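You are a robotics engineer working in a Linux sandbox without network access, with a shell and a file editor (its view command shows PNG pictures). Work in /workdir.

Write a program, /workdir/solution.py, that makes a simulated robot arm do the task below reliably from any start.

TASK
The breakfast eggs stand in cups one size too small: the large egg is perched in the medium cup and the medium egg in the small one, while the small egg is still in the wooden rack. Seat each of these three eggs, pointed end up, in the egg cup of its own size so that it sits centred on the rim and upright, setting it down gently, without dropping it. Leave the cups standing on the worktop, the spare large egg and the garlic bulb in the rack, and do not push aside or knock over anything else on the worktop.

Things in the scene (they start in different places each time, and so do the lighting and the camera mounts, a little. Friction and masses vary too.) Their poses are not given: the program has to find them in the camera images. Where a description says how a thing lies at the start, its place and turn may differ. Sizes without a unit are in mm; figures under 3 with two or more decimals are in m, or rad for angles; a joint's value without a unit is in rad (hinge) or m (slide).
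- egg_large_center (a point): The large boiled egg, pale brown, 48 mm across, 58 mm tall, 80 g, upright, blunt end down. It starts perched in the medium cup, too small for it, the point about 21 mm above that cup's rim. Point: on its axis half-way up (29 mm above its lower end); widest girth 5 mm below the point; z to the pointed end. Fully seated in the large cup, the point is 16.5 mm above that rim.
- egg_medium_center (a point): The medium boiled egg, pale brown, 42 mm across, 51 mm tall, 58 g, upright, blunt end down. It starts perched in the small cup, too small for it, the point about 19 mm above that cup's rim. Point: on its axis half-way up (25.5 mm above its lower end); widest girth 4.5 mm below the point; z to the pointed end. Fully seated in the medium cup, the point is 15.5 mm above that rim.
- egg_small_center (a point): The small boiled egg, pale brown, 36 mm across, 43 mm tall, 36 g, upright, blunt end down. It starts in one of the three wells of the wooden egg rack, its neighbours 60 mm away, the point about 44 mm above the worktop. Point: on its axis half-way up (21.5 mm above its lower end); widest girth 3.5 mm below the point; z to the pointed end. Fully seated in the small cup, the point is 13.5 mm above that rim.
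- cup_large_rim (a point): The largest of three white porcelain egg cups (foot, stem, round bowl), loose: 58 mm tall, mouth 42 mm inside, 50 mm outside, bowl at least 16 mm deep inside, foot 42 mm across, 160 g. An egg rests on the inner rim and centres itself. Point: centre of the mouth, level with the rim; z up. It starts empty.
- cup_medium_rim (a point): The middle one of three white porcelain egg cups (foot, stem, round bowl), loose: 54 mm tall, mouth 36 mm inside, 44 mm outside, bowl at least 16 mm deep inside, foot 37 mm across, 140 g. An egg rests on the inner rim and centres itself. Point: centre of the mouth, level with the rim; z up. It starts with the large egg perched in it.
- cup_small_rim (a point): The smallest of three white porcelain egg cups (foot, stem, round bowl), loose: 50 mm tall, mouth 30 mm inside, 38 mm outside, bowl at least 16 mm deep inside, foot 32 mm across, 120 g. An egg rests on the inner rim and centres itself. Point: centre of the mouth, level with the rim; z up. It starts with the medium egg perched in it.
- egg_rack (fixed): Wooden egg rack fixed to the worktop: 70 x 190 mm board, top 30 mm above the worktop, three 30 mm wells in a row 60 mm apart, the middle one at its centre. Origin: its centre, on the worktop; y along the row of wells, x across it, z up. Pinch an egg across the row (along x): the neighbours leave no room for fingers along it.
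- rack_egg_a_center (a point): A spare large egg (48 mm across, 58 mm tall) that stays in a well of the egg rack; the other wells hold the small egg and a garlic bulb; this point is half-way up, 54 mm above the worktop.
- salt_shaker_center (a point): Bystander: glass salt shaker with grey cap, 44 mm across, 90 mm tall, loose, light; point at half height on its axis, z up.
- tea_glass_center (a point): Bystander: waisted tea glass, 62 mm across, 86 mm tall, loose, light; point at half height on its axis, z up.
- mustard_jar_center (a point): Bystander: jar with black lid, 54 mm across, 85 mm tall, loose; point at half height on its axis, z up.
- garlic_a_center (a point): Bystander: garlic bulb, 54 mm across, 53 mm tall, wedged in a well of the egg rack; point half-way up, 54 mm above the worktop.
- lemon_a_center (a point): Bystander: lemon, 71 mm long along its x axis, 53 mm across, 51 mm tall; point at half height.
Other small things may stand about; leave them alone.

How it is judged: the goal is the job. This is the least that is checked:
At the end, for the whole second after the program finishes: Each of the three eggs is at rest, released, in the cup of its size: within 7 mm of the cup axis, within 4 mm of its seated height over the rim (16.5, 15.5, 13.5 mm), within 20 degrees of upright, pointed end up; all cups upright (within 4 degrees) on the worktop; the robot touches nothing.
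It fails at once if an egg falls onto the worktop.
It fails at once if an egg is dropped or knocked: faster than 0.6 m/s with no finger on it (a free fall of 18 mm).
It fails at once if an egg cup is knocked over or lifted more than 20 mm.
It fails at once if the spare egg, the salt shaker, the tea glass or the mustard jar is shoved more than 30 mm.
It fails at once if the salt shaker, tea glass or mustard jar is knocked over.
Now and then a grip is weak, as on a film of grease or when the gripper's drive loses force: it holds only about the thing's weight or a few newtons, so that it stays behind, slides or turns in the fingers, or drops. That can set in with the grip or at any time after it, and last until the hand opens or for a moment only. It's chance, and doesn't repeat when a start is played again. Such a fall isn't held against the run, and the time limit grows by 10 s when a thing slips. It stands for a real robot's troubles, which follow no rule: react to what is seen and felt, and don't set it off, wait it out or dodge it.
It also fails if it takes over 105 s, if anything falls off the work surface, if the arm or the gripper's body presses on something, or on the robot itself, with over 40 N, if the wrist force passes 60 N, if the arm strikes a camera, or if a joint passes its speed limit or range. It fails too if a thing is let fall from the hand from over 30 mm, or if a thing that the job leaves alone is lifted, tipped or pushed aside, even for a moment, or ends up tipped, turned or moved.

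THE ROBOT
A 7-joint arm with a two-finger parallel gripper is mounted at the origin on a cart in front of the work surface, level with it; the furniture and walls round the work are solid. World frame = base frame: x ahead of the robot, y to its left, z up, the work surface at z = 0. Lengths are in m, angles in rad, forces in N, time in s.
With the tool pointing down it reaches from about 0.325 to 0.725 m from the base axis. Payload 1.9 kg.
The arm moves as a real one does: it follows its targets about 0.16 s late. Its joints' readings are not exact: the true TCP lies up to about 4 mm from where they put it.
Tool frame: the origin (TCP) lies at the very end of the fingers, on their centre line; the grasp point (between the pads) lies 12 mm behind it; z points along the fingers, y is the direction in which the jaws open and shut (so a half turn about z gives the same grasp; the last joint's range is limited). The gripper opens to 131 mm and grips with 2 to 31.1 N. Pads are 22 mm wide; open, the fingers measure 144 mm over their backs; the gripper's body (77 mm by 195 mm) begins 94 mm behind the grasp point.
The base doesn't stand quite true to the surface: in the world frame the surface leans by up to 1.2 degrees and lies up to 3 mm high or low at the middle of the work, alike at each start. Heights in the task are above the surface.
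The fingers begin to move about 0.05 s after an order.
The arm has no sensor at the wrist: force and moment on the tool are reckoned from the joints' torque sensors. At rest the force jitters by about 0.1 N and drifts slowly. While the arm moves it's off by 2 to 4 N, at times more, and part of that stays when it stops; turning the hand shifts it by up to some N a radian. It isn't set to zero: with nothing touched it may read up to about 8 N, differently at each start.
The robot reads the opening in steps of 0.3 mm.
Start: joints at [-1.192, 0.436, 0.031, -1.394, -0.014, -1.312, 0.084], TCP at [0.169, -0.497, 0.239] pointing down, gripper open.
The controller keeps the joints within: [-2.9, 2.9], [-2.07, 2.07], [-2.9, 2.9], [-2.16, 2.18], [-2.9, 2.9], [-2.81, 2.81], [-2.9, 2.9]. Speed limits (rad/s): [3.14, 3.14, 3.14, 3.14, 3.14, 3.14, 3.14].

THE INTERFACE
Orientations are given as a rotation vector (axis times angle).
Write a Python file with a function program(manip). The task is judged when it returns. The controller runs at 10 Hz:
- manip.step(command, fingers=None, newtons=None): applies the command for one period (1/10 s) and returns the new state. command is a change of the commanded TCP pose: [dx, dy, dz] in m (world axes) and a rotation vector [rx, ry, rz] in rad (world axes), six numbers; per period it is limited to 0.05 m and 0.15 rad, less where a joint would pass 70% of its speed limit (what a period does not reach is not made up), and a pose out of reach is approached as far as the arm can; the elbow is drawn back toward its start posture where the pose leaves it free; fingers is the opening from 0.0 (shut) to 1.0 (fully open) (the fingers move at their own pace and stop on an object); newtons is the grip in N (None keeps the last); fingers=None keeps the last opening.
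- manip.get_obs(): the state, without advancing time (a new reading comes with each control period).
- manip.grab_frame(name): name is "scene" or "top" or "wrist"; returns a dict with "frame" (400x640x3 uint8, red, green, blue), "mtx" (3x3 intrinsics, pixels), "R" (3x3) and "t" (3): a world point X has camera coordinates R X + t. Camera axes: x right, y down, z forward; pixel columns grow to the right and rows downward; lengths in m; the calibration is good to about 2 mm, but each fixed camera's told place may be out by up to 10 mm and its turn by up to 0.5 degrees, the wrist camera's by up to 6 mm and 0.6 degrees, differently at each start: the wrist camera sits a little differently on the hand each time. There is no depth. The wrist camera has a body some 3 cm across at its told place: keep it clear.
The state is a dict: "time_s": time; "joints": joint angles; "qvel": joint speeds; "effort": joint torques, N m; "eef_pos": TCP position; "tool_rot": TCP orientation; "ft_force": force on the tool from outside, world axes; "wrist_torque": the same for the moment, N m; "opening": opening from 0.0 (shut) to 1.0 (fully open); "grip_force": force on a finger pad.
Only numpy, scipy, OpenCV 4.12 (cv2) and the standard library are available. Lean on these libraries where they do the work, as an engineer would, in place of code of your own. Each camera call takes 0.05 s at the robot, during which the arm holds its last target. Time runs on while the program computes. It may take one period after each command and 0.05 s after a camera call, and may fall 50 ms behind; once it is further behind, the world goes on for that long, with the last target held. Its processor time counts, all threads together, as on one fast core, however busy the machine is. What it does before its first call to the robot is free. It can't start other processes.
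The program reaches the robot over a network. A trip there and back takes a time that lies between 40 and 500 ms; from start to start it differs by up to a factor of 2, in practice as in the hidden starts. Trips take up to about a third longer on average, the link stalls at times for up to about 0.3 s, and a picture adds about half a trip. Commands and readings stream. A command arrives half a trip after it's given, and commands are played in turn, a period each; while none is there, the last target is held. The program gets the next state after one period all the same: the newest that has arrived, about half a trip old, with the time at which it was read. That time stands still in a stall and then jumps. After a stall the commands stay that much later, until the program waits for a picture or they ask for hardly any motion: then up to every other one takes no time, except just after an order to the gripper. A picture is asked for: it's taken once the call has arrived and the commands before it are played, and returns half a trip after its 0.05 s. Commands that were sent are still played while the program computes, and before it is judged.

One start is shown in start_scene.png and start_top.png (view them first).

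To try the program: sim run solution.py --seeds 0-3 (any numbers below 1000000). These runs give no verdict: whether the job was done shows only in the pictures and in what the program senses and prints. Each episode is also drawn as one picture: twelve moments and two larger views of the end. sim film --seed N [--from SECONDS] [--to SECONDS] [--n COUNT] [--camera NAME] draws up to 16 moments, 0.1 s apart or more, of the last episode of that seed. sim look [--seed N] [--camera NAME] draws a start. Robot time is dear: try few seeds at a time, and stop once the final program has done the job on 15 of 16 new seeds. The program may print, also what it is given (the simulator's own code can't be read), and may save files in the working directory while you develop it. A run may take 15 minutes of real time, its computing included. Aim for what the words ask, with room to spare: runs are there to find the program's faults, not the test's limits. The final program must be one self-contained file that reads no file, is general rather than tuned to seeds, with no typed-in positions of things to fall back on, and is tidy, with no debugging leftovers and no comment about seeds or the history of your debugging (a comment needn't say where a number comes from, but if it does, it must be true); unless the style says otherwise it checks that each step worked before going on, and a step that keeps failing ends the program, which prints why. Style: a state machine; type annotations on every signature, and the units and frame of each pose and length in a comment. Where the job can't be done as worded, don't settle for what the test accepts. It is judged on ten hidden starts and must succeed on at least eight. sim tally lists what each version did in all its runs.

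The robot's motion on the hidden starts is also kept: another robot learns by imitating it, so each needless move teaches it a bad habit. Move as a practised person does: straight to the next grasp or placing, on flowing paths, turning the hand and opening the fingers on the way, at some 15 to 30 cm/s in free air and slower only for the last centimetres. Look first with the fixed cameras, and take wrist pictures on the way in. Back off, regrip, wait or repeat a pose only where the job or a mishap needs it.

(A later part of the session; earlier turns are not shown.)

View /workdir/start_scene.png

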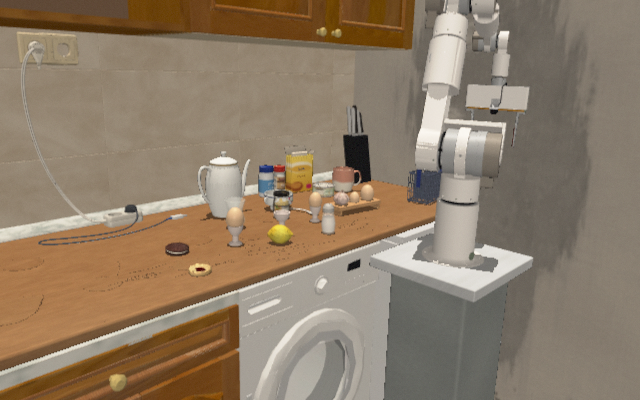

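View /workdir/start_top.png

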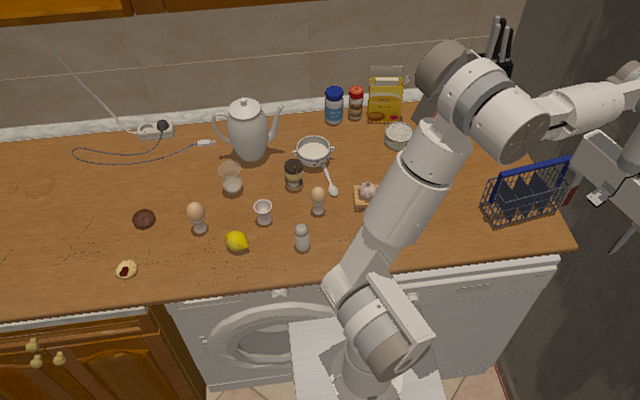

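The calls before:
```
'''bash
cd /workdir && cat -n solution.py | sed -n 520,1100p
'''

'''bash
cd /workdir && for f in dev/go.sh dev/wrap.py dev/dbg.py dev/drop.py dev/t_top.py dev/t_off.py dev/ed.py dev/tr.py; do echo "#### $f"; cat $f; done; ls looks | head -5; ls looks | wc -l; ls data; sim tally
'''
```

```text
   520	        (cup.rim - FACETS, cup.height), (cup.foot - FACETS, 0.002), (0.8 * cup.rim, cup.height - 0.015))])
   521	
   522	    def model(shift: Array) -> Outline:
   523	        pixels = view.project(guess + shift + rings[:2])
   524	        tangents = unit(np.roll(pixels, -1, 1) - np.roll(pixels, 1, 1))
   525	        return pixels.reshape(-1, 2), tangents.reshape(-1, 2)[:, ::-1] * [-1, 1]
   526	
   527	    def visible(shift: Array) -> Array:
   528	        rim, foot, belly = view.project(guess + shift + rings).astype(np.float32)
   529	        on_silhouette = [max(cv2.pointPolygonTest(ring, tuple(pixel), True) for ring in (other, belly)) < -1.0
   530	                         for own, other in ((rim, foot), (foot, rim)) for pixel in own]
   531	        x, y = np.clip(np.vstack([rim, foot]).astype(int), 0, np.array(hidden.shape[::-1]) - 1).T
   532	        return np.array(on_silhouette) & ~hidden[y, x]
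   533	
   534	    shift, share = fit_outline(view, model, spread, CUP_TINT, (20, 12, 5, 3), visible)
   535	    return guess + shift if share > SEEN else None
   536	
   537	
   538	def hand_mask(view: View, egg: Size, held: EggPose) -> Array:
   539	    """Mask of the pixels that the fingers and the egg between them hide; all in the tool frame."""
   540	    mask = polygon_mask(view, egg_outline(view, egg, held)[0])
   541	    for side in (-1, 1):
   542	        corners = product((-FINGER_HALF_WIDTH, FINGER_HALF_WIDTH),
   543	                          side * (egg.radius + np.array([0, FINGER_THICKNESS])), (0, -FINGER_LENGTH))
   544	        mask |= polygon_mask(view, view.project(np.array(list(corners))))
   545	    return cv2.dilate(mask.astype(np.uint8), disc(7)) > 0
   546	
   547	
   548	# ---------------------------------------------------------------- the arm and its paths
   549	
   550	# A stance is a TCP pose as five numbers: x, y, z (m, world), yaw and pitch (rad). At pitch 0 the
   551	# fingers point straight down and tool x points along the yaw; pitch turns the hand about its jaws'
   552	# axis, leaning it back from the yaw. A path is an array of stances, a row for each period.
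   553	Stance = Array
   554	PERIOD = 0.1  # s
   555	SPEED = 0.27  # m/s in free air
   556	TURN_SPEED = 1.2  # rad/s
   557	HOVER = 0.142  # m, world z of the TCP at which a carried egg clears the cups, eggs and bystanders
   558	INNER_REACH = 0.37  # m from the base axis; paths bend to keep outside it
   559	SHOULDER, UPPER_ARM, FOREARM, HAND = 0.282, 0.426, 0.353, 0.339  # m: height above the base, then link lengths
   560	
   561	
   562	def orientation(yaw: float, pitch: float) -> Rotation:
   563	    """The tool's orientation (world) at a yaw and a pitch (rad)."""
   564	    return Rotation.from_euler("ZXY", [yaw, np.pi, pitch])
   565	
   566	
   567	def pose_of(stance: Stance) -> Pose:
   568	    """The TCP pose (world) of a stance."""
   569	    return Pose(stance[:3], orientation(*stance[3:]))
   570	
   571	
   572	def hovering(stance: Stance, back: float = 0.0) -> Stance:
   573	    """The stance at hovering height over another, set `back` (m) against its yaw."""
   574	    return np.r_[stance[:2] - back * np.array([np.cos(stance[3]), np.sin(stance[3])]), HOVER, stance[3:]]
   575	
   576	
   577	def within_reach(stance: Stance) -> bool:
   578	    """Whether the arm can take a stance well clear of its joint limits and singular postures."""
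   579	    tool = pose_of(stance)
   580	    wrist = tool.outward(-HAND * UP) - SHOULDER * UP  # m from the shoulder, world axes
   581	    span = np.linalg.norm(wrist)
   582	    if not 0.38 < span < 0.76:
   583	        return False
   584	    slope = np.arcsin(wrist[2] / span) - np.arccos((span**2 + FOREARM**2 - UPPER_ARM**2) / (2 * span * FOREARM))
   585	    forearm = Rotation.from_euler("ZY", [np.arctan2(wrist[1], wrist[0]), np.pi / 2 - slope])
   586	    roll, bend, twist = (forearm.inv() * tool.rot * Rotation.from_rotvec(np.pi * UP)).as_euler("ZYZ")  # rad
   587	    return bool(abs(roll) < 1.4 and 0.35 < bend < 2.4 and abs(twist) < 2.5)
   588	
   589	
   590	def hand_points(gap: float) -> Array:
   591	    """Points (m, tool) over the outside of the fingers, `gap` (m) apart, the body, the camera and the wrist."""
   592	    back = gap / 2 + FINGER_THICKNESS
   593	    return np.array([
   594	        *product((-FINGER_HALF_WIDTH, FINGER_HALF_WIDTH), (-back, back), np.linspace(0, -FINGER_LENGTH, 7)),
   595	        *product((-0.039, 0, 0.039), np.linspace(-0.098, 0.098, 7), (-FINGER_LENGTH, -0.17)),
   596	        *product((0.056, 0.092), (-0.006, 0.035), (-0.16, -0.2)),
   597	        *product((-0.045, 0.045), (-0.045, 0.045), (-0.22, -0.28, -HAND)),
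   598	    ])
   599	
   600	
   601	def room_for(points: Array, cylinders: Array) -> float:
   602	    """The least distance (m) from points to cylinders, sideways or above; all in the world frame."""
   603	    sideways = cdist(points[:, :2], cylinders[:, :2]) - cylinders[:, 2]
   604	    return float(np.maximum(sideways, points[:, 2:] - cylinders[:, 3]).min())
   605	
   606	
   607	def eased(steps: int, rise: float, fall: float) -> Array:
   608	    """Progress from 0 to 1, a row a step, of a smooth move; a greater `fall` ends it more slowly."""
   609	    return betainc(rise, fall, np.arange(1, steps + 1) / steps)[:, None]
   610	
   611	
   612	def cruising(seconds: float) -> Array:
   613	    """Progress from 0 to 1, a row a step, of a move that would take `seconds` (s) at its top speed."""
   614	    speeds = np.convolve(np.ones(int(seconds / PERIOD) + 1), np.hanning(7)[1:-1])
   615	    return (np.cumsum(speeds) / speeds.sum())[:, None]
   616	
   617	
   618	def overlap(start: Stance, first: Array, second: Array, delay: int) -> Array:
   619	    """The path of two moves away from a stance, the second beginning `delay` steps after the first."""
   620	    steps = max(len(first), delay + len(second))
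   621	    path = start + np.pad(first, ((0, steps - len(first)), (0, 0)), mode="edge")
   622	    path[delay:] += np.pad(second, ((0, steps - delay - len(second)), (0, 0)), mode="edge")
   623	    return path
   624	
   625	
   626	def path_over(start: Stance, goal: Stance) -> Array:
   627	    """A path that rises to the goal's height if need be and, nearly there, sweeps across to the goal."""
   628	    rise = np.r_[0, 0, max(goal[2] - start[2], 0.0), 0, 0]
   629	    change = goal - start - rise
   630	    up = eased(int(3.9 + 40 * rise[2]), 3, 3)
   631	    on = cruising(max(np.linalg.norm(change[:3]) / SPEED, np.linalg.norm(change[3:]) / TURN_SPEED))
   632	    sweep = on * change
   633	    sweep[:, 2] *= on[:, 0] ** 2  # any height is given up late
   634	    track = start[:2] + sweep[:, :2]  # m, world
   635	    radii = np.linalg.norm(track, axis=1)
   636	    sweep[:, :2] += 4 * on * (1 - on) * max(min(INNER_REACH, radii[0], radii[-1]) - radii.min(), 0.0) * unit(track)
   637	    return overlap(start, up * rise, sweep, int(np.argmax((1 - up) * rise[2] < 0.035)))
   638	
   639	
   640	def path_down(start: Stance, goal: Stance, steps: int) -> Array:
   641	    """A path that lines up over the goal early and comes down on it, ever more slowly, in so many steps."""
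   642	    drop = (goal - start) * [0, 0, 1, 0, 0]
   643	    change = goal - start - drop
   644	    lining_up = int(3 + np.linalg.norm(change[:2]) / 0.015 + np.linalg.norm(change[3:]) / 0.08)  # steps
   645	    return overlap(start, eased(lining_up, 2, 2) * change, eased(steps, 2, 4) * drop, lining_up - 3)
   646	
   647	
   648	class Arm:
   649	    """The robot, with the stance it was last sent to."""
   650	
   651	    def __init__(self, manip: Any) -> None:
   652	        self.manip = manip
   653	        self.state = self.earlier = manip.get_obs()  # the last two readings
   654	        self.sent = self.pose()  # world: what the commands so far add up to
   655	        heading = self.sent.rot.apply([1.0, 0.0, 0.0])
   656	        self.stance: Stance = np.r_[self.sent.pos, np.arctan2(heading[1], heading[0]), 0.0]
   657	        self.mount = Pose(np.zeros(3), Rotation.identity())  # the wrist camera as told, tool frame
   658	        self.mount_error = np.zeros(6)  # m in the tool frame, then rad about the camera's axes
   659	
   660	    def pose(self) -> Pose:
   661	        """The TCP pose as read (world)."""
   662	        return Pose(np.array(self.state["eef_pos"]), Rotation.from_rotvec(self.state["tool_rot"]))
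   663	
   664	    def gap(self) -> float:
   665	        """The distance (m) between the pads, as read."""
   666	        return self.state["opening"] * FULL_GAP
   667	
   668	    def force(self) -> Array:
   669	        """The force on the tool (N, world), with its drifting offset."""
   670	        return np.array(self.state["ft_force"])
   671	
   672	    def at_rest(self) -> bool:
   673	        """Whether the last two readings show the TCP slower than 4 mm/s."""
   674	        elapsed = self.state["time_s"] - self.earlier["time_s"]
   675	        return bool(np.linalg.norm(self.pose().pos - self.earlier["eef_pos"]) < 0.004 * elapsed)
   676	
   677	    def arrived(self) -> bool:
   678	        """Whether the TCP is read within 3 mm and 0.02 rad of where it was sent."""
   679	        tool = self.pose()
   680	        return bool(np.linalg.norm(tool.pos - self.sent.pos) < 0.003
   681	                    and (tool.rot * self.sent.rot.inv()).magnitude() < 0.02)
   682	
   683	    def step(self, stance: Stance | None = None, gap: float | None = None, grip: float | None = None) -> None:
   684	        """Spend one period going to a stance, a finger gap (m) and a grip (N); None keeps each as it is."""
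   685	        command = np.zeros(6)
   686	        if stance is not None:
   687	            pose = pose_of(stance)
   688	            command = np.r_[pose.pos - self.sent.pos, (pose.rot * self.sent.rot.inv()).as_rotvec()]
   689	            self.stance, self.sent = stance, pose
   690	        self.earlier, self.state = self.state, self.manip.step(command, None if gap is None else gap / FULL_GAP, grip)
   691	
   692	    def follow(self, path: Array, alarm: Callable[[], bool] | None = None, gap: float | None = None) -> bool:
   693	        """Run along a path, setting the gap (m) half-way; False if the alarm cut that short."""
   694	        for i, stance in enumerate(path):
   695	            self.step(stance, gap if i == len(path) // 2 else None)
   696	            if alarm is not None and alarm():
   697	                return False
   698	        return True
   699	
   700	    def wait_for(self, condition: Callable[[], bool], seconds: float) -> bool:
   701	        """Hold still until a condition is met, for `seconds` (s) at most."""
   702	        for _ in range(round(seconds / PERIOD)):
   703	            if condition():
   704	                return True
   705	            self.step()
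   706	        return condition()
   707	
   708	    def count_from_reading(self) -> None:
   709	        """Count the next commands from where the arm is read to be."""
   710	        self.sent = self.pose()
   711	        self.stance = np.r_[self.sent.pos, self.stance[3:]]
   712	
   713	    def confirm_stance(self) -> None:
   714	        """Allow for whatever part of the commands the arm has not followed."""
   715	        if not self.wait_for(self.arrived, 0.8):
   716	            self.count_from_reading()
   717	
   718	    def look(self, camera: str) -> View:
   719	        """A picture with its camera's told pose (world)."""
   720	        shot = self.manip.grab_frame(camera)
   721	        self.state = self.manip.get_obs()
   722	        axes = np.array(shot["R"]).T
   723	        return View(shot["frame"].astype(np.float32), np.array(shot["mtx"]), axes, -axes @ shot["t"])
   724	
   725	    def on_hand(self, view: View) -> View:
   726	        """A wrist picture with its camera as told in the tool frame."""
   727	        return replace(view, axes=self.mount.rot.as_matrix(), eye=self.mount.pos)
   728	
   729	    def calibrate(self) -> bool:
   730	        """With the arm still and the fingers open, find how the wrist camera sits on the hand."""
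   731	        view = self.look("wrist")
   732	        self.count_from_reading()
   733	        self.mount = Pose(self.sent.inward(view.eye), self.sent.rot.inv() * Rotation.from_matrix(view.axes))
   734	        error = measure_mount(self.on_hand(view), self.gap())
   735	        if error is not None:
   736	            self.mount_error = error
   737	        return error is not None
   738	
   739	    def look_from_wrist(self) -> tuple[View, Pose]:
   740	        """A wrist picture in the tool frame, and the TCP pose (world) at which it was taken."""
   741	        view = self.look("wrist")
   742	        rot = Rotation.from_matrix(view.axes) * self.mount.rot.inv()
   743	        return remounted(self.on_hand(view), self.mount_error), Pose(view.eye - rot.apply(self.mount.pos), rot)
   744	
   745	
   746	# ---------------------------------------------------------------- what is known of the worktop
   747	
   748	
   749	class Worktop:
   750	    """The worktop's plane and the things on it, as far as they have been seen."""
   751	
   752	    def __init__(self) -> None:
   753	        self.top_views: list[View] = []  # world, as told
   754	        self.spotted: dict[str, Array] = {}  # m, world: places as the top camera gives them
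   755	        self.measured: dict[str, Array] = {}  # m, world: places as the wrist camera gives them
   756	        self.others = np.zeros((0, 4))  # cylinders round things without a name
   757	        # Normal equations of the plane: its world z (m) at the middle of the reach, and its two slopes.
   758	        self.weights = np.diag(1 / np.array([0.004, 0.012, 0.012]) ** 2)
   759	        self.evidence = np.zeros(3)
   760	
   761	    @staticmethod
   762	    def plane_terms(place: Array) -> Array:
   763	        """The factors of the plane's three numbers at a place (m, world)."""
   764	        return np.r_[1.0, place[0] - 0.5, place[1]]
   765	
   766	    def above(self, place: Array, height: float) -> Array:
   767	        """The point (m, world) at a height (m) above the worktop at a place (m, world)."""
   768	        return np.r_[place[:2], self.plane_terms(place) @ np.linalg.solve(self.weights, self.evidence) + height]
   769	
   770	    def doubt(self, place: Array) -> float:
   771	        """How uncertain (m) the worktop's height is at a place (m, world)."""
   772	        terms = self.plane_terms(place)
   773	        return float(np.sqrt(terms @ np.linalg.solve(self.weights, terms)))
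   774	
   775	    def add_level(self, point: Array) -> None:
   776	        """Take in a point (m, world) of the worktop that follows from an egg seen between the fingers."""
   777	        terms, weight = self.plane_terms(point), 1 / 0.0007**2
   778	        self.weights += weight * np.outer(terms, terms)
   779	        self.evidence += weight * terms * point[2]
< truncated lines 261-339 >
...ext state."""
   859	
   860	    def __init__(self, manip: Any) -> None:
   861	        self.arm = Arm(manip)
   862	        self.worktop = Worktop()
   863	        self.todo = [LARGE, MEDIUM, SMALL]  # each egg frees the cup for the next
   864	        self.holders: dict[Size, str | None] = {LARGE: "medium", MEDIUM: "small", SMALL: "well"}
   865	        self.strayed: EggPose | None = None  # world: the present egg, once a mishap may have moved it
   866	        self.lead: Array | None = None  # m, world: where to search next
   867	        self.held = EggPose(np.zeros(3), -UP)  # tool frame
   868	        self.held_gap = 0.0  # m between the pads on the egg
   869	        self.grasp_stance: Stance = self.arm.stance
   870	        self.seat_stance: Stance = self.arm.stance
   871	        self.entries: Counter[State] = Counter()  # for the present egg
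   872	
   873	    def run(self) -> None:
   874	        """Go from state to state until the job is done."""
   875	        steps = {State.SURVEY: self.survey, State.REACH: self.reach, State.GRASP: self.grasp,
   876	                 State.CARRY: self.carry, State.AIM: self.aim, State.SET_DOWN: self.set_down,
   877	                 State.RELEASE: self.release, State.SEARCH: self.search, State.LEAVE: self.leave}
   878	        state = State.SURVEY
   879	        while state is not State.DONE:
   880	            self.entries[state] += 1
   881	            if self.entries[state] > TRIES:
   882	                raise Failure(f"the step {state.name} keeps failing for the {self.egg.name} egg")
   883	            state = steps[state]()
   884	
   885	    @property
   886	    def egg(self) -> Size:
   887	        """The egg being moved."""
   888	        return self.todo[0]
   889	
   890	    @property
   891	    def open_gap(self) -> float:
   892	        """The gap (m) between the pads that lets them pass the egg."""
   893	        return 2 * (self.egg.radius + JAW_PLAY)
   894	
   895	    def report(self, message: str) -> None:
   896	        """Print a message with the time."""
   897	        print(f"{self.arm.state['time_s']:5.1f} s: {message}")
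   898	
   899	    # ------------------------------------------------------------ seeing and feeling
   900	
   901	    def resting_in(self, holder: str) -> EggPose:
   902	        """The pose (world) of the present egg standing in a cup or in the well."""
   903	        return EggPose(self.worktop.above(self.worktop.place(holder), resting_height(self.egg, holder)), UP)
   904	
   905	    def rack_is_missing(self) -> bool:
   906	        """Whether no top picture has shown the rack yet; at the start the arm hides it."""
   907	        return "well" not in self.worktop.spotted
   908	
   909	    def look_from_top(self) -> None:
   910	        """Take a top picture, and search it for the rack until that is found."""
   911	        self.worktop.top_views.append(self.arm.look("top"))
   912	        if self.rack_is_missing():
   913	            self.worktop.spotted |= find_rack(self.worktop.top_views[-1])
   914	
   915	    def find_egg(self, view: View, place: Array, holder: str | None, axes: list[Array]) -> EggPose | None:
   916	        """The present egg (world), if a wrist view shows it in a holder or lying free near a place (m, world)."""
   917	        centre = self.worktop.above(place, resting_height(self.egg, holder))
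   918	        start = spot_egg(view, self.egg, centre, 0.015 if holder in self.worktop.measured else 0.035)
   919	        depth = np.hypot(self.worktop.doubt(place), 0.001)  # m
   920	        pose = measure_egg(view, self.egg, centre, axes, np.array([0.02, 0.02, depth]), start)
   921	        if pose is None or abs(pose.centre[2] - centre[2]) > 3 * depth + 0.002:
   922	            return None
   923	        if holder is None:  # from above only its heading shows well
   924	            return EggPose(pose.centre, np.cos(LYING) * UP + np.sin(LYING) * unit(pose.axis * [1, 1, 0]))
   925	        return pose
   926	
   927	    def find_held_egg(self, view: View) -> EggPose | None:
   928	        """The egg between the fingers, which may have slid or turned there; all in the tool frame."""
   929	        axes = [Rotation.from_euler("y", turn).apply(self.held.axis) for turn in (0.0, 0.9, -0.9, 1.8, -1.8)]
   930	        return measure_egg(view, self.egg, self.held.centre, axes, np.array([0.004, 0.002, 0.003]))
   931	
   932	    def is_seated(self, pose: EggPose) -> bool:
   933	        """Whether the present egg (world) sits centred and upright in its own cup."""
   934	        seat = self.resting_in(self.egg.name).centre
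   935	        return (flat_distance(pose.centre, seat) < CENTRED and angle_between(pose.axis, UP) < UPRIGHT
   936	                and abs(pose.centre[2] - seat[2]) < 0.003 + 2 * self.worktop.doubt(seat))
   937	
   938	    def grip_is_firm(self) -> bool:
   939	        """Whether the pads press with about the force ordered."""
   940	        return self.arm.state["grip_force"] > 0.7 * GRIP
   941	
   942	    def fingers_have_closed(self) -> bool:
   943	        """Whether the pads have come in to the egg's girth or further."""
   944	        return self.arm.gap() < 2 * self.egg.radius + 0.001
   945	
   946	    def fingers_have_parted(self) -> bool:
   947	        """Whether the pads are off the egg."""
   948	        return self.arm.gap() > max(self.held_gap, 2 * self.egg.radius) + 0.001
   949	
   950	    def egg_is_lost(self) -> bool:
   951	        """Whether the fingers have closed past the egg."""
   952	        return self.arm.gap() < 2 * self.egg.radius - 0.75 * SQUEEZE
   953	
   954	    # ------------------------------------------------------------ choosing stances
   955	
   956	    def choose_stance(self, place: Array, holder: str | None, options: list[Option]) -> tuple[Stance, Array]:
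   957	        """The best stance that has the egg's girth at a place (m, world), and that girth in the tool frame (m)."""
   958	        bearing = np.arctan2(place[1], place[0])
   959	        points, obstacles = hand_points(self.open_gap), self.worktop.obstacles(place, holder)
   960	        ranked = []
   961	        for yaw, pitch, girth, cost in options:
   962	            yaw = bearing + (yaw - bearing + np.pi) % (2 * np.pi) - np.pi
   963	            rot = orientation(yaw, pitch)
   964	            tool = Pose(place - rot.apply(girth), rot)
   965	            room = room_for(tool.outward(points), obstacles)
   966	            if abs(yaw - bearing) < YAW_RANGE and room > LEAST_ROOM:
   967	                cost += 150 * max(ROOM - room, 0) + 0.6 * abs(yaw - self.arm.stance[3]) + 0.5 * (yaw - bearing) ** 2
   968	                ranked.append((cost, np.r_[tool.pos, yaw, pitch], girth))
   969	        for _, stance, girth in sorted(ranked, key=itemgetter(0)):
   970	            if all(within_reach(each) for each in (stance, hovering(stance), self.aiming_stance(stance))):
   971	                return stance, girth
   972	        raise Failure(f"the hand has no room or reach for the {self.egg.name} egg at {np.round(place, 3)} m")
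   973	
   974	    @staticmethod
   975	    def aiming_stance(stance: Stance) -> Stance:
   976	        """The hovering stance from which the wrist camera sees past a held egg to where a stance puts it."""
   977	        return hovering(stance, (HOVER - stance[2]) * np.tan(max(stance[4], 0.0)))
   978	
   979	    def any_yaw(self) -> Array:
   980	        """Yaws (rad) all the way round, beginning with the hand's own."""
   981	        return self.arm.stance[3] + np.linspace(0, 2 * np.pi, 48, endpoint=False)
   982	
   983	    def plan_grasp(self, pose: EggPose) -> Stance:
   984	        """The stance in which to take the egg at a pose (world); notes how it will then lie in the hand."""
   985	        holder, lean = self.holders[self.egg], angle_between(pose.axis, UP)
   986	        girth = -GRASP_DEPTH * UP  # m, tool
   987	        options: list[Option] = []
   988	        if holder == "well":
   989	            row = self.worktop.spotted["spare"] - self.worktop.spotted["garlic"]
   990	            options = [(np.arctan2(row[1], row[0]) + half, 0.0, girth, 4 * lean) for half in (0, np.pi)]
   991	        elif lean < UPRIGHT:
   992	            options = [(yaw, 0.0, girth, 0.0) for yaw in self.any_yaw()]
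   993	        if lean >= UPRIGHT:
   994	            # The jaws go across the egg's axis; grasp and setting down share the turn that rights it.
   995	            for side, skew, pitch in product((1, -1), (0, -0.2, 0.2, -0.4, 0.4), np.linspace(0, MOST_PITCH, 6)):
   996	                slant = min(abs(lean - pitch) / MOST_PITCH, 1.0)
   997	                offset = slant * np.array([-side * 0.003, 0, 0.001])  # m, tool: keeps the fingers off the rim
   998	                options.append((np.arctan2(side * pose.axis[1], side * pose.axis[0]) + skew, -side * pitch,
   999	                                girth + offset, 6 * abs(skew) + pitch + 5 * max(lean - pitch - MOST_PITCH, 0)))
  1000	        stance, girth = self.choose_stance(pose.centre, holder, options)
  1001	        self.held = EggPose(girth, pose_of(stance).rot.inv().apply(pose.axis))
  1002	        return stance
  1003	
  1004	    def plan_setting_down(self) -> Stance:
  1005	        """The stance in which the held egg sits in its cup, as upright as the room there allows."""
  1006	        wanted = np.arctan2(self.held.axis[0], -self.held.axis[2])  # rad, the pitch that has it point up
  1007	        wanted = wanted if abs(wanted) > 0.7 * UPRIGHT else 0.0
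  1008	        pitches = np.unique(np.clip(wanted, -MOST_PITCH, MOST_PITCH) * np.array([1.0, 0.8, 0.6]))
  1009	        options = [(yaw, pitch, self.held.centre, 12 * abs(wanted - pitch))
  1010	                   for yaw, pitch in product(self.any_yaw(), pitches)]
  1011	        return self.choose_stance(self.resting_in(self.egg.name).centre, self.egg.name, options)[0]
  1012	
  1013	    # ------------------------------------------------------------ the states
  1014	
  1015	    def survey(self) -> State:
  1016	        """Find the cups and the bystanders from above, and calibrate the wrist camera."""
  1017	        self.arm.step(self.arm.stance + [0, 0, 0.0002, 0, 0])  # the arm only settles on its target once commanded
  1018	        self.worktop.top_views.append(self.arm.look("top"))
  1019	        self.worktop.spotted = find_standing_things(self.worktop.top_views[-1])
  1020	        if not CUPS.keys() <= self.worktop.spotted.keys():
  1021	            self.report("the three cups are not all to be seen")
  1022	            return State.SURVEY
  1023	        if not self.arm.calibrate():
  1024	            self.report("the finger pads are not clear in the wrist picture")
  1025	            return State.SURVEY
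  1026	        return State.REACH
  1027	
  1028	    def reach(self) -> State:
  1029	        """Go over the egg, turning and opening the hand on the way, and measure it."""
  1030	        arm, holder = self.arm, self.holders[self.egg]
  1031	        if holder == "well" and self.rack_is_missing():
  1032	            return State.SEARCH
  1033	        expected = self.strayed or self.resting_in(holder)
  1034	        stance = self.plan_grasp(expected)
  1035	        arm.follow(path_over(arm.stance, hovering(stance)), gap=self.open_gap)
  1036	        view, tool = arm.look_from_wrist()
  1037	        axes = [UP] if self.strayed is None else [expected.axis, *leaning(LYING if holder is None else TOPPLED)]
  1038	        seen = self.find_egg(view.carried(tool), expected.centre, holder, axes)
  1039	        if seen is None:
  1040	            self.report(f"the {self.egg.name} egg is not where it was expected")
  1041	            self.lead = expected.centre
  1042	            return State.SEARCH
  1043	        arm.confirm_stance()
  1044	        if self.strayed is None:
  1045	            self.worktop.measured[holder] = seen.centre - resting_height(self.egg, holder) * UP
  1046	        elif self.is_seated(seen):
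  1047	            return self.next_egg(seen)
  1048	        else:
  1049	            self.strayed = seen
  1050	            if flat_distance(seen.centre, expected.centre) > 0.005 or angle_between(seen.axis, expected.axis) > 0.2:
  1051	                return State.REACH
  1052	        self.grasp_stance = np.r_[seen.centre - pose_of(stance).rot.apply(self.held.centre), stance[3:]]
  1053	        return State.GRASP
  1054	
  1055	    def grasp(self) -> State:
  1056	        """Come down round the egg and close on it."""
  1057	        egg, arm = self.egg, self.arm
  1058	        free = arm.force()
  1059	
  1060	        def bumped() -> bool:
  1061	            return bool(np.linalg.norm(arm.force() - free) > BUMP)
  1062	
  1063	        height = arm.stance[2] - self.grasp_stance[2]  # m
  1064	        if height > 0.001 and not arm.follow(path_down(arm.stance, self.grasp_stance, int(6 + 40 * height)), bumped):
  1065	            return self.start_again(f"the fingers met something beside the {egg.name} egg")
  1066	        arm.step(gap=2 * egg.radius - SQUEEZE, grip=GRIP)
  1067	        if self.rack_is_missing():
  1068	            self.look_from_top()
  1069	        if arm.wait_for(self.fingers_have_closed, 1.2):
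  1070	            arm.wait_for(self.grip_is_firm, 0.2)
  1071	        self.held_gap = arm.gap()
  1072	        if abs(self.held_gap - 2 * egg.radius) > SQUEEZE / 2:
  1073	            return self.start_again(f"the fingers did not close on the {egg.name} egg's girth")
  1074	        return State.CARRY if self.grip_is_firm() else self.regrip()
  1075	
  1076	    def carry(self) -> State:
  1077	        """Lift the egg and sweep over to its cup, feeling the grip all the way."""
  1078	        arm = self.arm
  1079	
  1080	        def trouble() -> bool:
  1081	            barely_lifted = np.linalg.norm(arm.stance[:3] - self.grasp_stance[:3]) < 0.02  # m
  1082	            return self.egg_is_lost() or (barely_lifted and not self.grip_is_firm())
  1083	
  1084	        self.seat_stance = self.plan_setting_down()
  1085	        if arm.follow(path_over(arm.stance, self.aiming_stance(self.seat_stance)), trouble):
  1086	            return State.AIM
  1087	        return self.lost_egg() if self.egg_is_lost() else self.regrip()
  1088	
  1089	    def aim(self) -> State:
  1090	        """Measure the egg in the hand and the cup below it in one wrist picture."""
  1091	        egg, arm, worktop = self.egg, self.arm, self.worktop
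  1092	        view, tool = arm.look_from_wrist()
  1093	        if self.egg_is_lost():
  1094	            return self.lost_egg()
  1095	        held = self.find_held_egg(view)
  1096	        if held is None:
  1097	            return self.aim_again(f"the {egg.name} egg is not clear in the wrist picture")
  1098	        expected, self.held = self.held, held
  1099	        if angle_between(held.axis, expected.axis) > UPRIGHT:
  1100	            self.report(f"the {egg.name} egg lies otherwise in the fingers than expected")
```

```text
#### dev/go.sh
#!/bin/bash
cd /workdir; cat solution.py $2 dev/wrap.py > dev/cur.py; sim run dev/cur.py --seeds $1 | tee -a dev/runs.txt
#### dev/wrap.py

import pickle as _pk, time as _tm, traceback as _tb, hashlib as _h
np.set_printoptions(precision=4,suppress=True,linewidth=200)
class _Rec:
    def __init__(s,m): s.m=m; s.log=[]; s.fr=[]; s.cmd=np.zeros(6)
    def get_obs(s): return s.m.get_obs()
    def step(s,c,f=None,n=None):
        o=s.m.step(c,f,n); s.log.append((o,np.array(c),f,n)); return o
    def grab_frame(s,n):
        f=s.m.grab_frame(n); s.fr.append(dict(f,name=n,obs=s.m.get_obs(),k=len(s.log))); return f
_program=program
def program(manip):
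    r=_Rec(manip)
    try: _program(r)
    except Exception: print(_tb.format_exc())
    finally:
        print('WEAK',[(round(o['time_s'],1),round(o['grip_force'],1)) for o,*_ in r.log if 0.3<o['grip_force']<8])
        fn='/workdir/data/r_%d.pkl'%(_tm.time()*10%1e7); print('LOG',fn)
        _pk.dump((r.log,r.fr),open(fn,'wb'))
#### dev/dbg.py

def _trace(cls,name,fmt):
    f=getattr(cls,name)
    def g(self,*a,**k):
        r=f(self,*a,**k); self.report('  '+name+' '+fmt(self,a,r)); return r
    setattr(cls,name,g)
_trace(Job,'find_egg',lambda s,a,r:f'{a[2]} {r} d={None if r is None else r.centre-s.worktop.above(a[1],resting_height(s.egg,a[2]))}')
_trace(Job,'find_held_egg',lambda s,a,r:f'{r}')
_trace(Job,'choose_stance',lambda s,a,r:f'{r[0]} room {room_for(pose_of(r[0]).outward(hand_points(s.open_gap)),s.worktop.obstacles(a[0],a[1])):.3f}')
_trace(Job,'set_down',lambda s,a,r:f'{r} {s.arm.pose().pos-s.seat_stance[:3]}')
_mc=measure_cup
def measure_cup(*a):
    r=_mc(*a); print('          cup moved',None if r is None else r-a[2]); return r
#### dev/drop.py

# development only: open the fingers for a moment in mid carry
_step=Arm.step; _S={'n':None,'grips':0,'gap':None}
DROP_GRIP,DROP_AFTER=@G@,@N@
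def _dstep(self,stance=None,gap=None,grip=None):
    if grip is not None:
        _S['grips']+=1
        if _S['grips']==DROP_GRIP: _S['n']=0; _S['gap']=gap
    elif _S['n'] is not None:
        _S['n']+=1
        if _S['n']==DROP_AFTER: gap=_S['gap']+.010; print('INJECT',self.state['time_s'])
        if _S['n']==DROP_AFTER+1: gap=_S['gap']; _S['n']=None
    _step(self,stance,gap,grip)
Arm.step=_dstep
#### dev/t_top.py
import sys; sys.path.insert(0,'dev')
from t_off import *
import solution as S
f=pickle.load(open('data/p0.pkl','rb'))[1]['top']; ims=[]; P=[]
lsa=S.linear_sum_assignment; info={}
def spy(C):
    r,c=lsa(C); base=C[r,c].sum(); m=[]
    for i in range(7):
        D=C.copy(); D[i,c[i]]=99; a,b=lsa(D); m.append(D[a,b].sum()-base)
    info['m']=np.array(m); info['c']=np.exp(C[r,c])-.01; return r,c
S.linear_sum_assignment=spy
for s in range(4,141):
    im=cv2.imread(f'looks/top_{s}.png'); v=View(im[...,::-1].astype('f4'),f['mtx'],f['R'].T,-f['R'].T@f['t'])
    o=find_standing_things(v); rk=find_rack(v)
    P.append((info['m'],info['c']))
    if len(o)<7 or info['m'].min()<.55 or rk or info['c'].max()>.45:
        print(s,len(o),info['m'].round(2),info['c'].round(2),bool(rk))
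        c=cv2.resize(im[130:280,150:450],None,fx=1.6,fy=1.6,interpolation=cv2.INTER_CUBIC)
        for k,p in (o|rk).items():
            q=tuple(int(a) for a in (v.project(p+.045*UP)-[150,130]+.5)*1.6); cv2.circle(c,q,2,(0,0,255),-1); cv2.putText(c,k[:3],q,0,.45,(255,255,0))
        cv2.putText(c,str(s),(5,230),0,.6,(255,255,255)); ims.append(c)
P=np.array(P); print(np.percentile(P[:,0],[0,2,10,50],axis=0),np.percentile(P[:,1],[50,90,100],axis=0),sep='\n')
ims=ims[:28]
while len(ims)%4: ims.append(0*ims[0])
cv2.imwrite('m.png',np.vstack([np.hstack(ims[i:i+4]) for i in range(0,len(ims),4)]))
#### dev/t_off.py
import sys,pickle,glob,time; sys.path.insert(0,'.')
from solution import *
np.set_printoptions(precision=4,suppress=True,linewidth=200)
def V(f): return View(f['frame'].astype('f4'),f['mtx'],f['R'].T,-f['R'].T@f['t'])
MP=Pose(np.array([0.07113,0.01452,-0.1789]),Rotation.from_rotvec([-0.1895,-0.1902,1.5622]))
if __name__=='__main__':
  for fn in sorted(glob.glob('data/p1*')):
    fr=pickle.load(open(fn,'rb'))[1]
    t=time.process_time(); print(find_standing_things(V(fr[0])),time.process_time()-t)
    t=time.process_time(); print(find_rack(V(fr[0])),find_rack(V(fr[10])),(time.process_time()-t)/2)
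    for i in (2,3,5,7,9):
        t=time.process_time(); m=measure_mount(View(fr[i]['frame'].astype('f4'),fr[i]['mtx'],MP.rot.as_matrix(),MP.pos),fr[i]['obs']['opening']*.131); print(m*[1e3,1e3,1e3,57,57,57],time.process_time()-t)
    v=V(fr[7]); g=find_standing_things(V(fr[0]))['medium']+.07*UP
    t=time.process_time(); s=spot_egg(v,LARGE,g,.035); t1=time.process_time();print(g,s,measure_egg(v,LARGE,EggPose(g,UP),np.array([.02,.02,.004]),.05,s),t1-t,time.process_time()-t1)
    v=V(fr[12]); g=find_standing_things(V(fr[0]))['large']+s-g
    t=time.process_time();print(g,measure_cup(v,LARGE,g,np.array([.01,.01,.003]),np.zeros((400,640),bool)),time.process_time()-t)
#### dev/ed.py
class Ed:
    def __init__(s): s.s=open('/workdir/solution.py').read()
    def rep(s,a,b):
        assert s.s.count(a)==1,(s.s.count(a),a)
        s.s=s.s.replace(a,b)
    def cut(s,a,b,new):
        i=s.s.index(a); j=s.s.index(b,i); s.s=s.s[:i]+new+s.s[j:]
    def save(s): open('/workdir/solution.py','w').write(s.s)
#### dev/tr.py
import sys,pickle,numpy as np,cv2
np.set_printoptions(precision=1,suppress=True,linewidth=200,floatmode='fixed')
log,fr=pickle.load(open(f'data/r_{sys.argv[1]}.pkl','rb'))
a,b=float(sys.argv[2]),float(sys.argv[3]); p=fr[0]['obs']['eef_pos'].copy()
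ks={f['k']:f['name'] for f in fr}
for i,(o,c,f,n) in enumerate(log):
    p=p+c[:3]
    if a<=o['time_s']<=b:
        if i in ks: print('   --',ks[i])
        print('%.2f'%o['time_s'],o['eef_pos']*1e3,p*1e3,'F',o['ft_force'],'gap %.1f g %.1f'%(o['opening']*131,o['grip_force']),'qv %.3f'%abs(o['qvel']).max(),'' if f is None else 'f=%.1f'%(f*131),n or '')
ims=[f['frame'][...,::-1] for f in fr if f['name']=='wrist' or len(sys.argv)>4][1:]
while len(ims)%3: ims.append(0*ims[0])
cv2.imwrite('m.png',np.vstack([np.hstack(ims[i:i+3]) for i in range(0,len(ims),3)]))
scene_10.png
scene_11.png
scene_12.png
scene_13.png
scene_14.png
169
p0.pkl
p1_14401.pkl
p1_14405.pkl
r_2154288.pkl
r_2154544.pkl
r_2160757.pkl
r_2160780.pkl
r_2160792.pkl
r_2160798.pkl
r_2162788.pkl
r_2162818.pkl
r_2162820.pkl
r_2162846.pkl
r_2163798.pkl
r_2164955.pkl
r_2164967.pkl
r_2165008.pkl
r_2165036.pkl
version 1, dev/probe0.py: 1 runs, on seeds 1; peak wrist force 0 N, highest fall 0 mm, largest shift of a thing to be left alone 0 mm
version 2, dev/probe1.py: 2 runs, on seeds 1-2; peak wrist force 1 N, highest fall 0 mm, largest shift of a thing to be left alone 0 mm
version 3, dev/cur.py: 2 runs, on seeds 1-2; peak wrist force 17 N, highest fall 0 mm, largest shift of a thing to be left alone 0 mm
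version 4, dev/cur.py: 4 runs, on seeds 1-4; peak wrist force 10 N, highest fall 0 mm, largest shift of a thing to be left alone 0 mm
version 5, dev/cur.py: 4 runs, on seeds 5-8; peak wrist force 7 N, highest fall 0 mm, largest shift of a thing to be left alone 0 mm
version 6, dev/cur.py: 1 runs, on seeds 3; peak wrist force 7 N, highest fall 92 mm, largest shift of a thing to be left alone 0 mm
version 7, dev/cur.py: 4 runs, on seeds 9-12; peak wrist force 7 N, highest fall 0 mm, largest shift of a thing to be left alone 0 mm
The program as it stands hasn't run.
```

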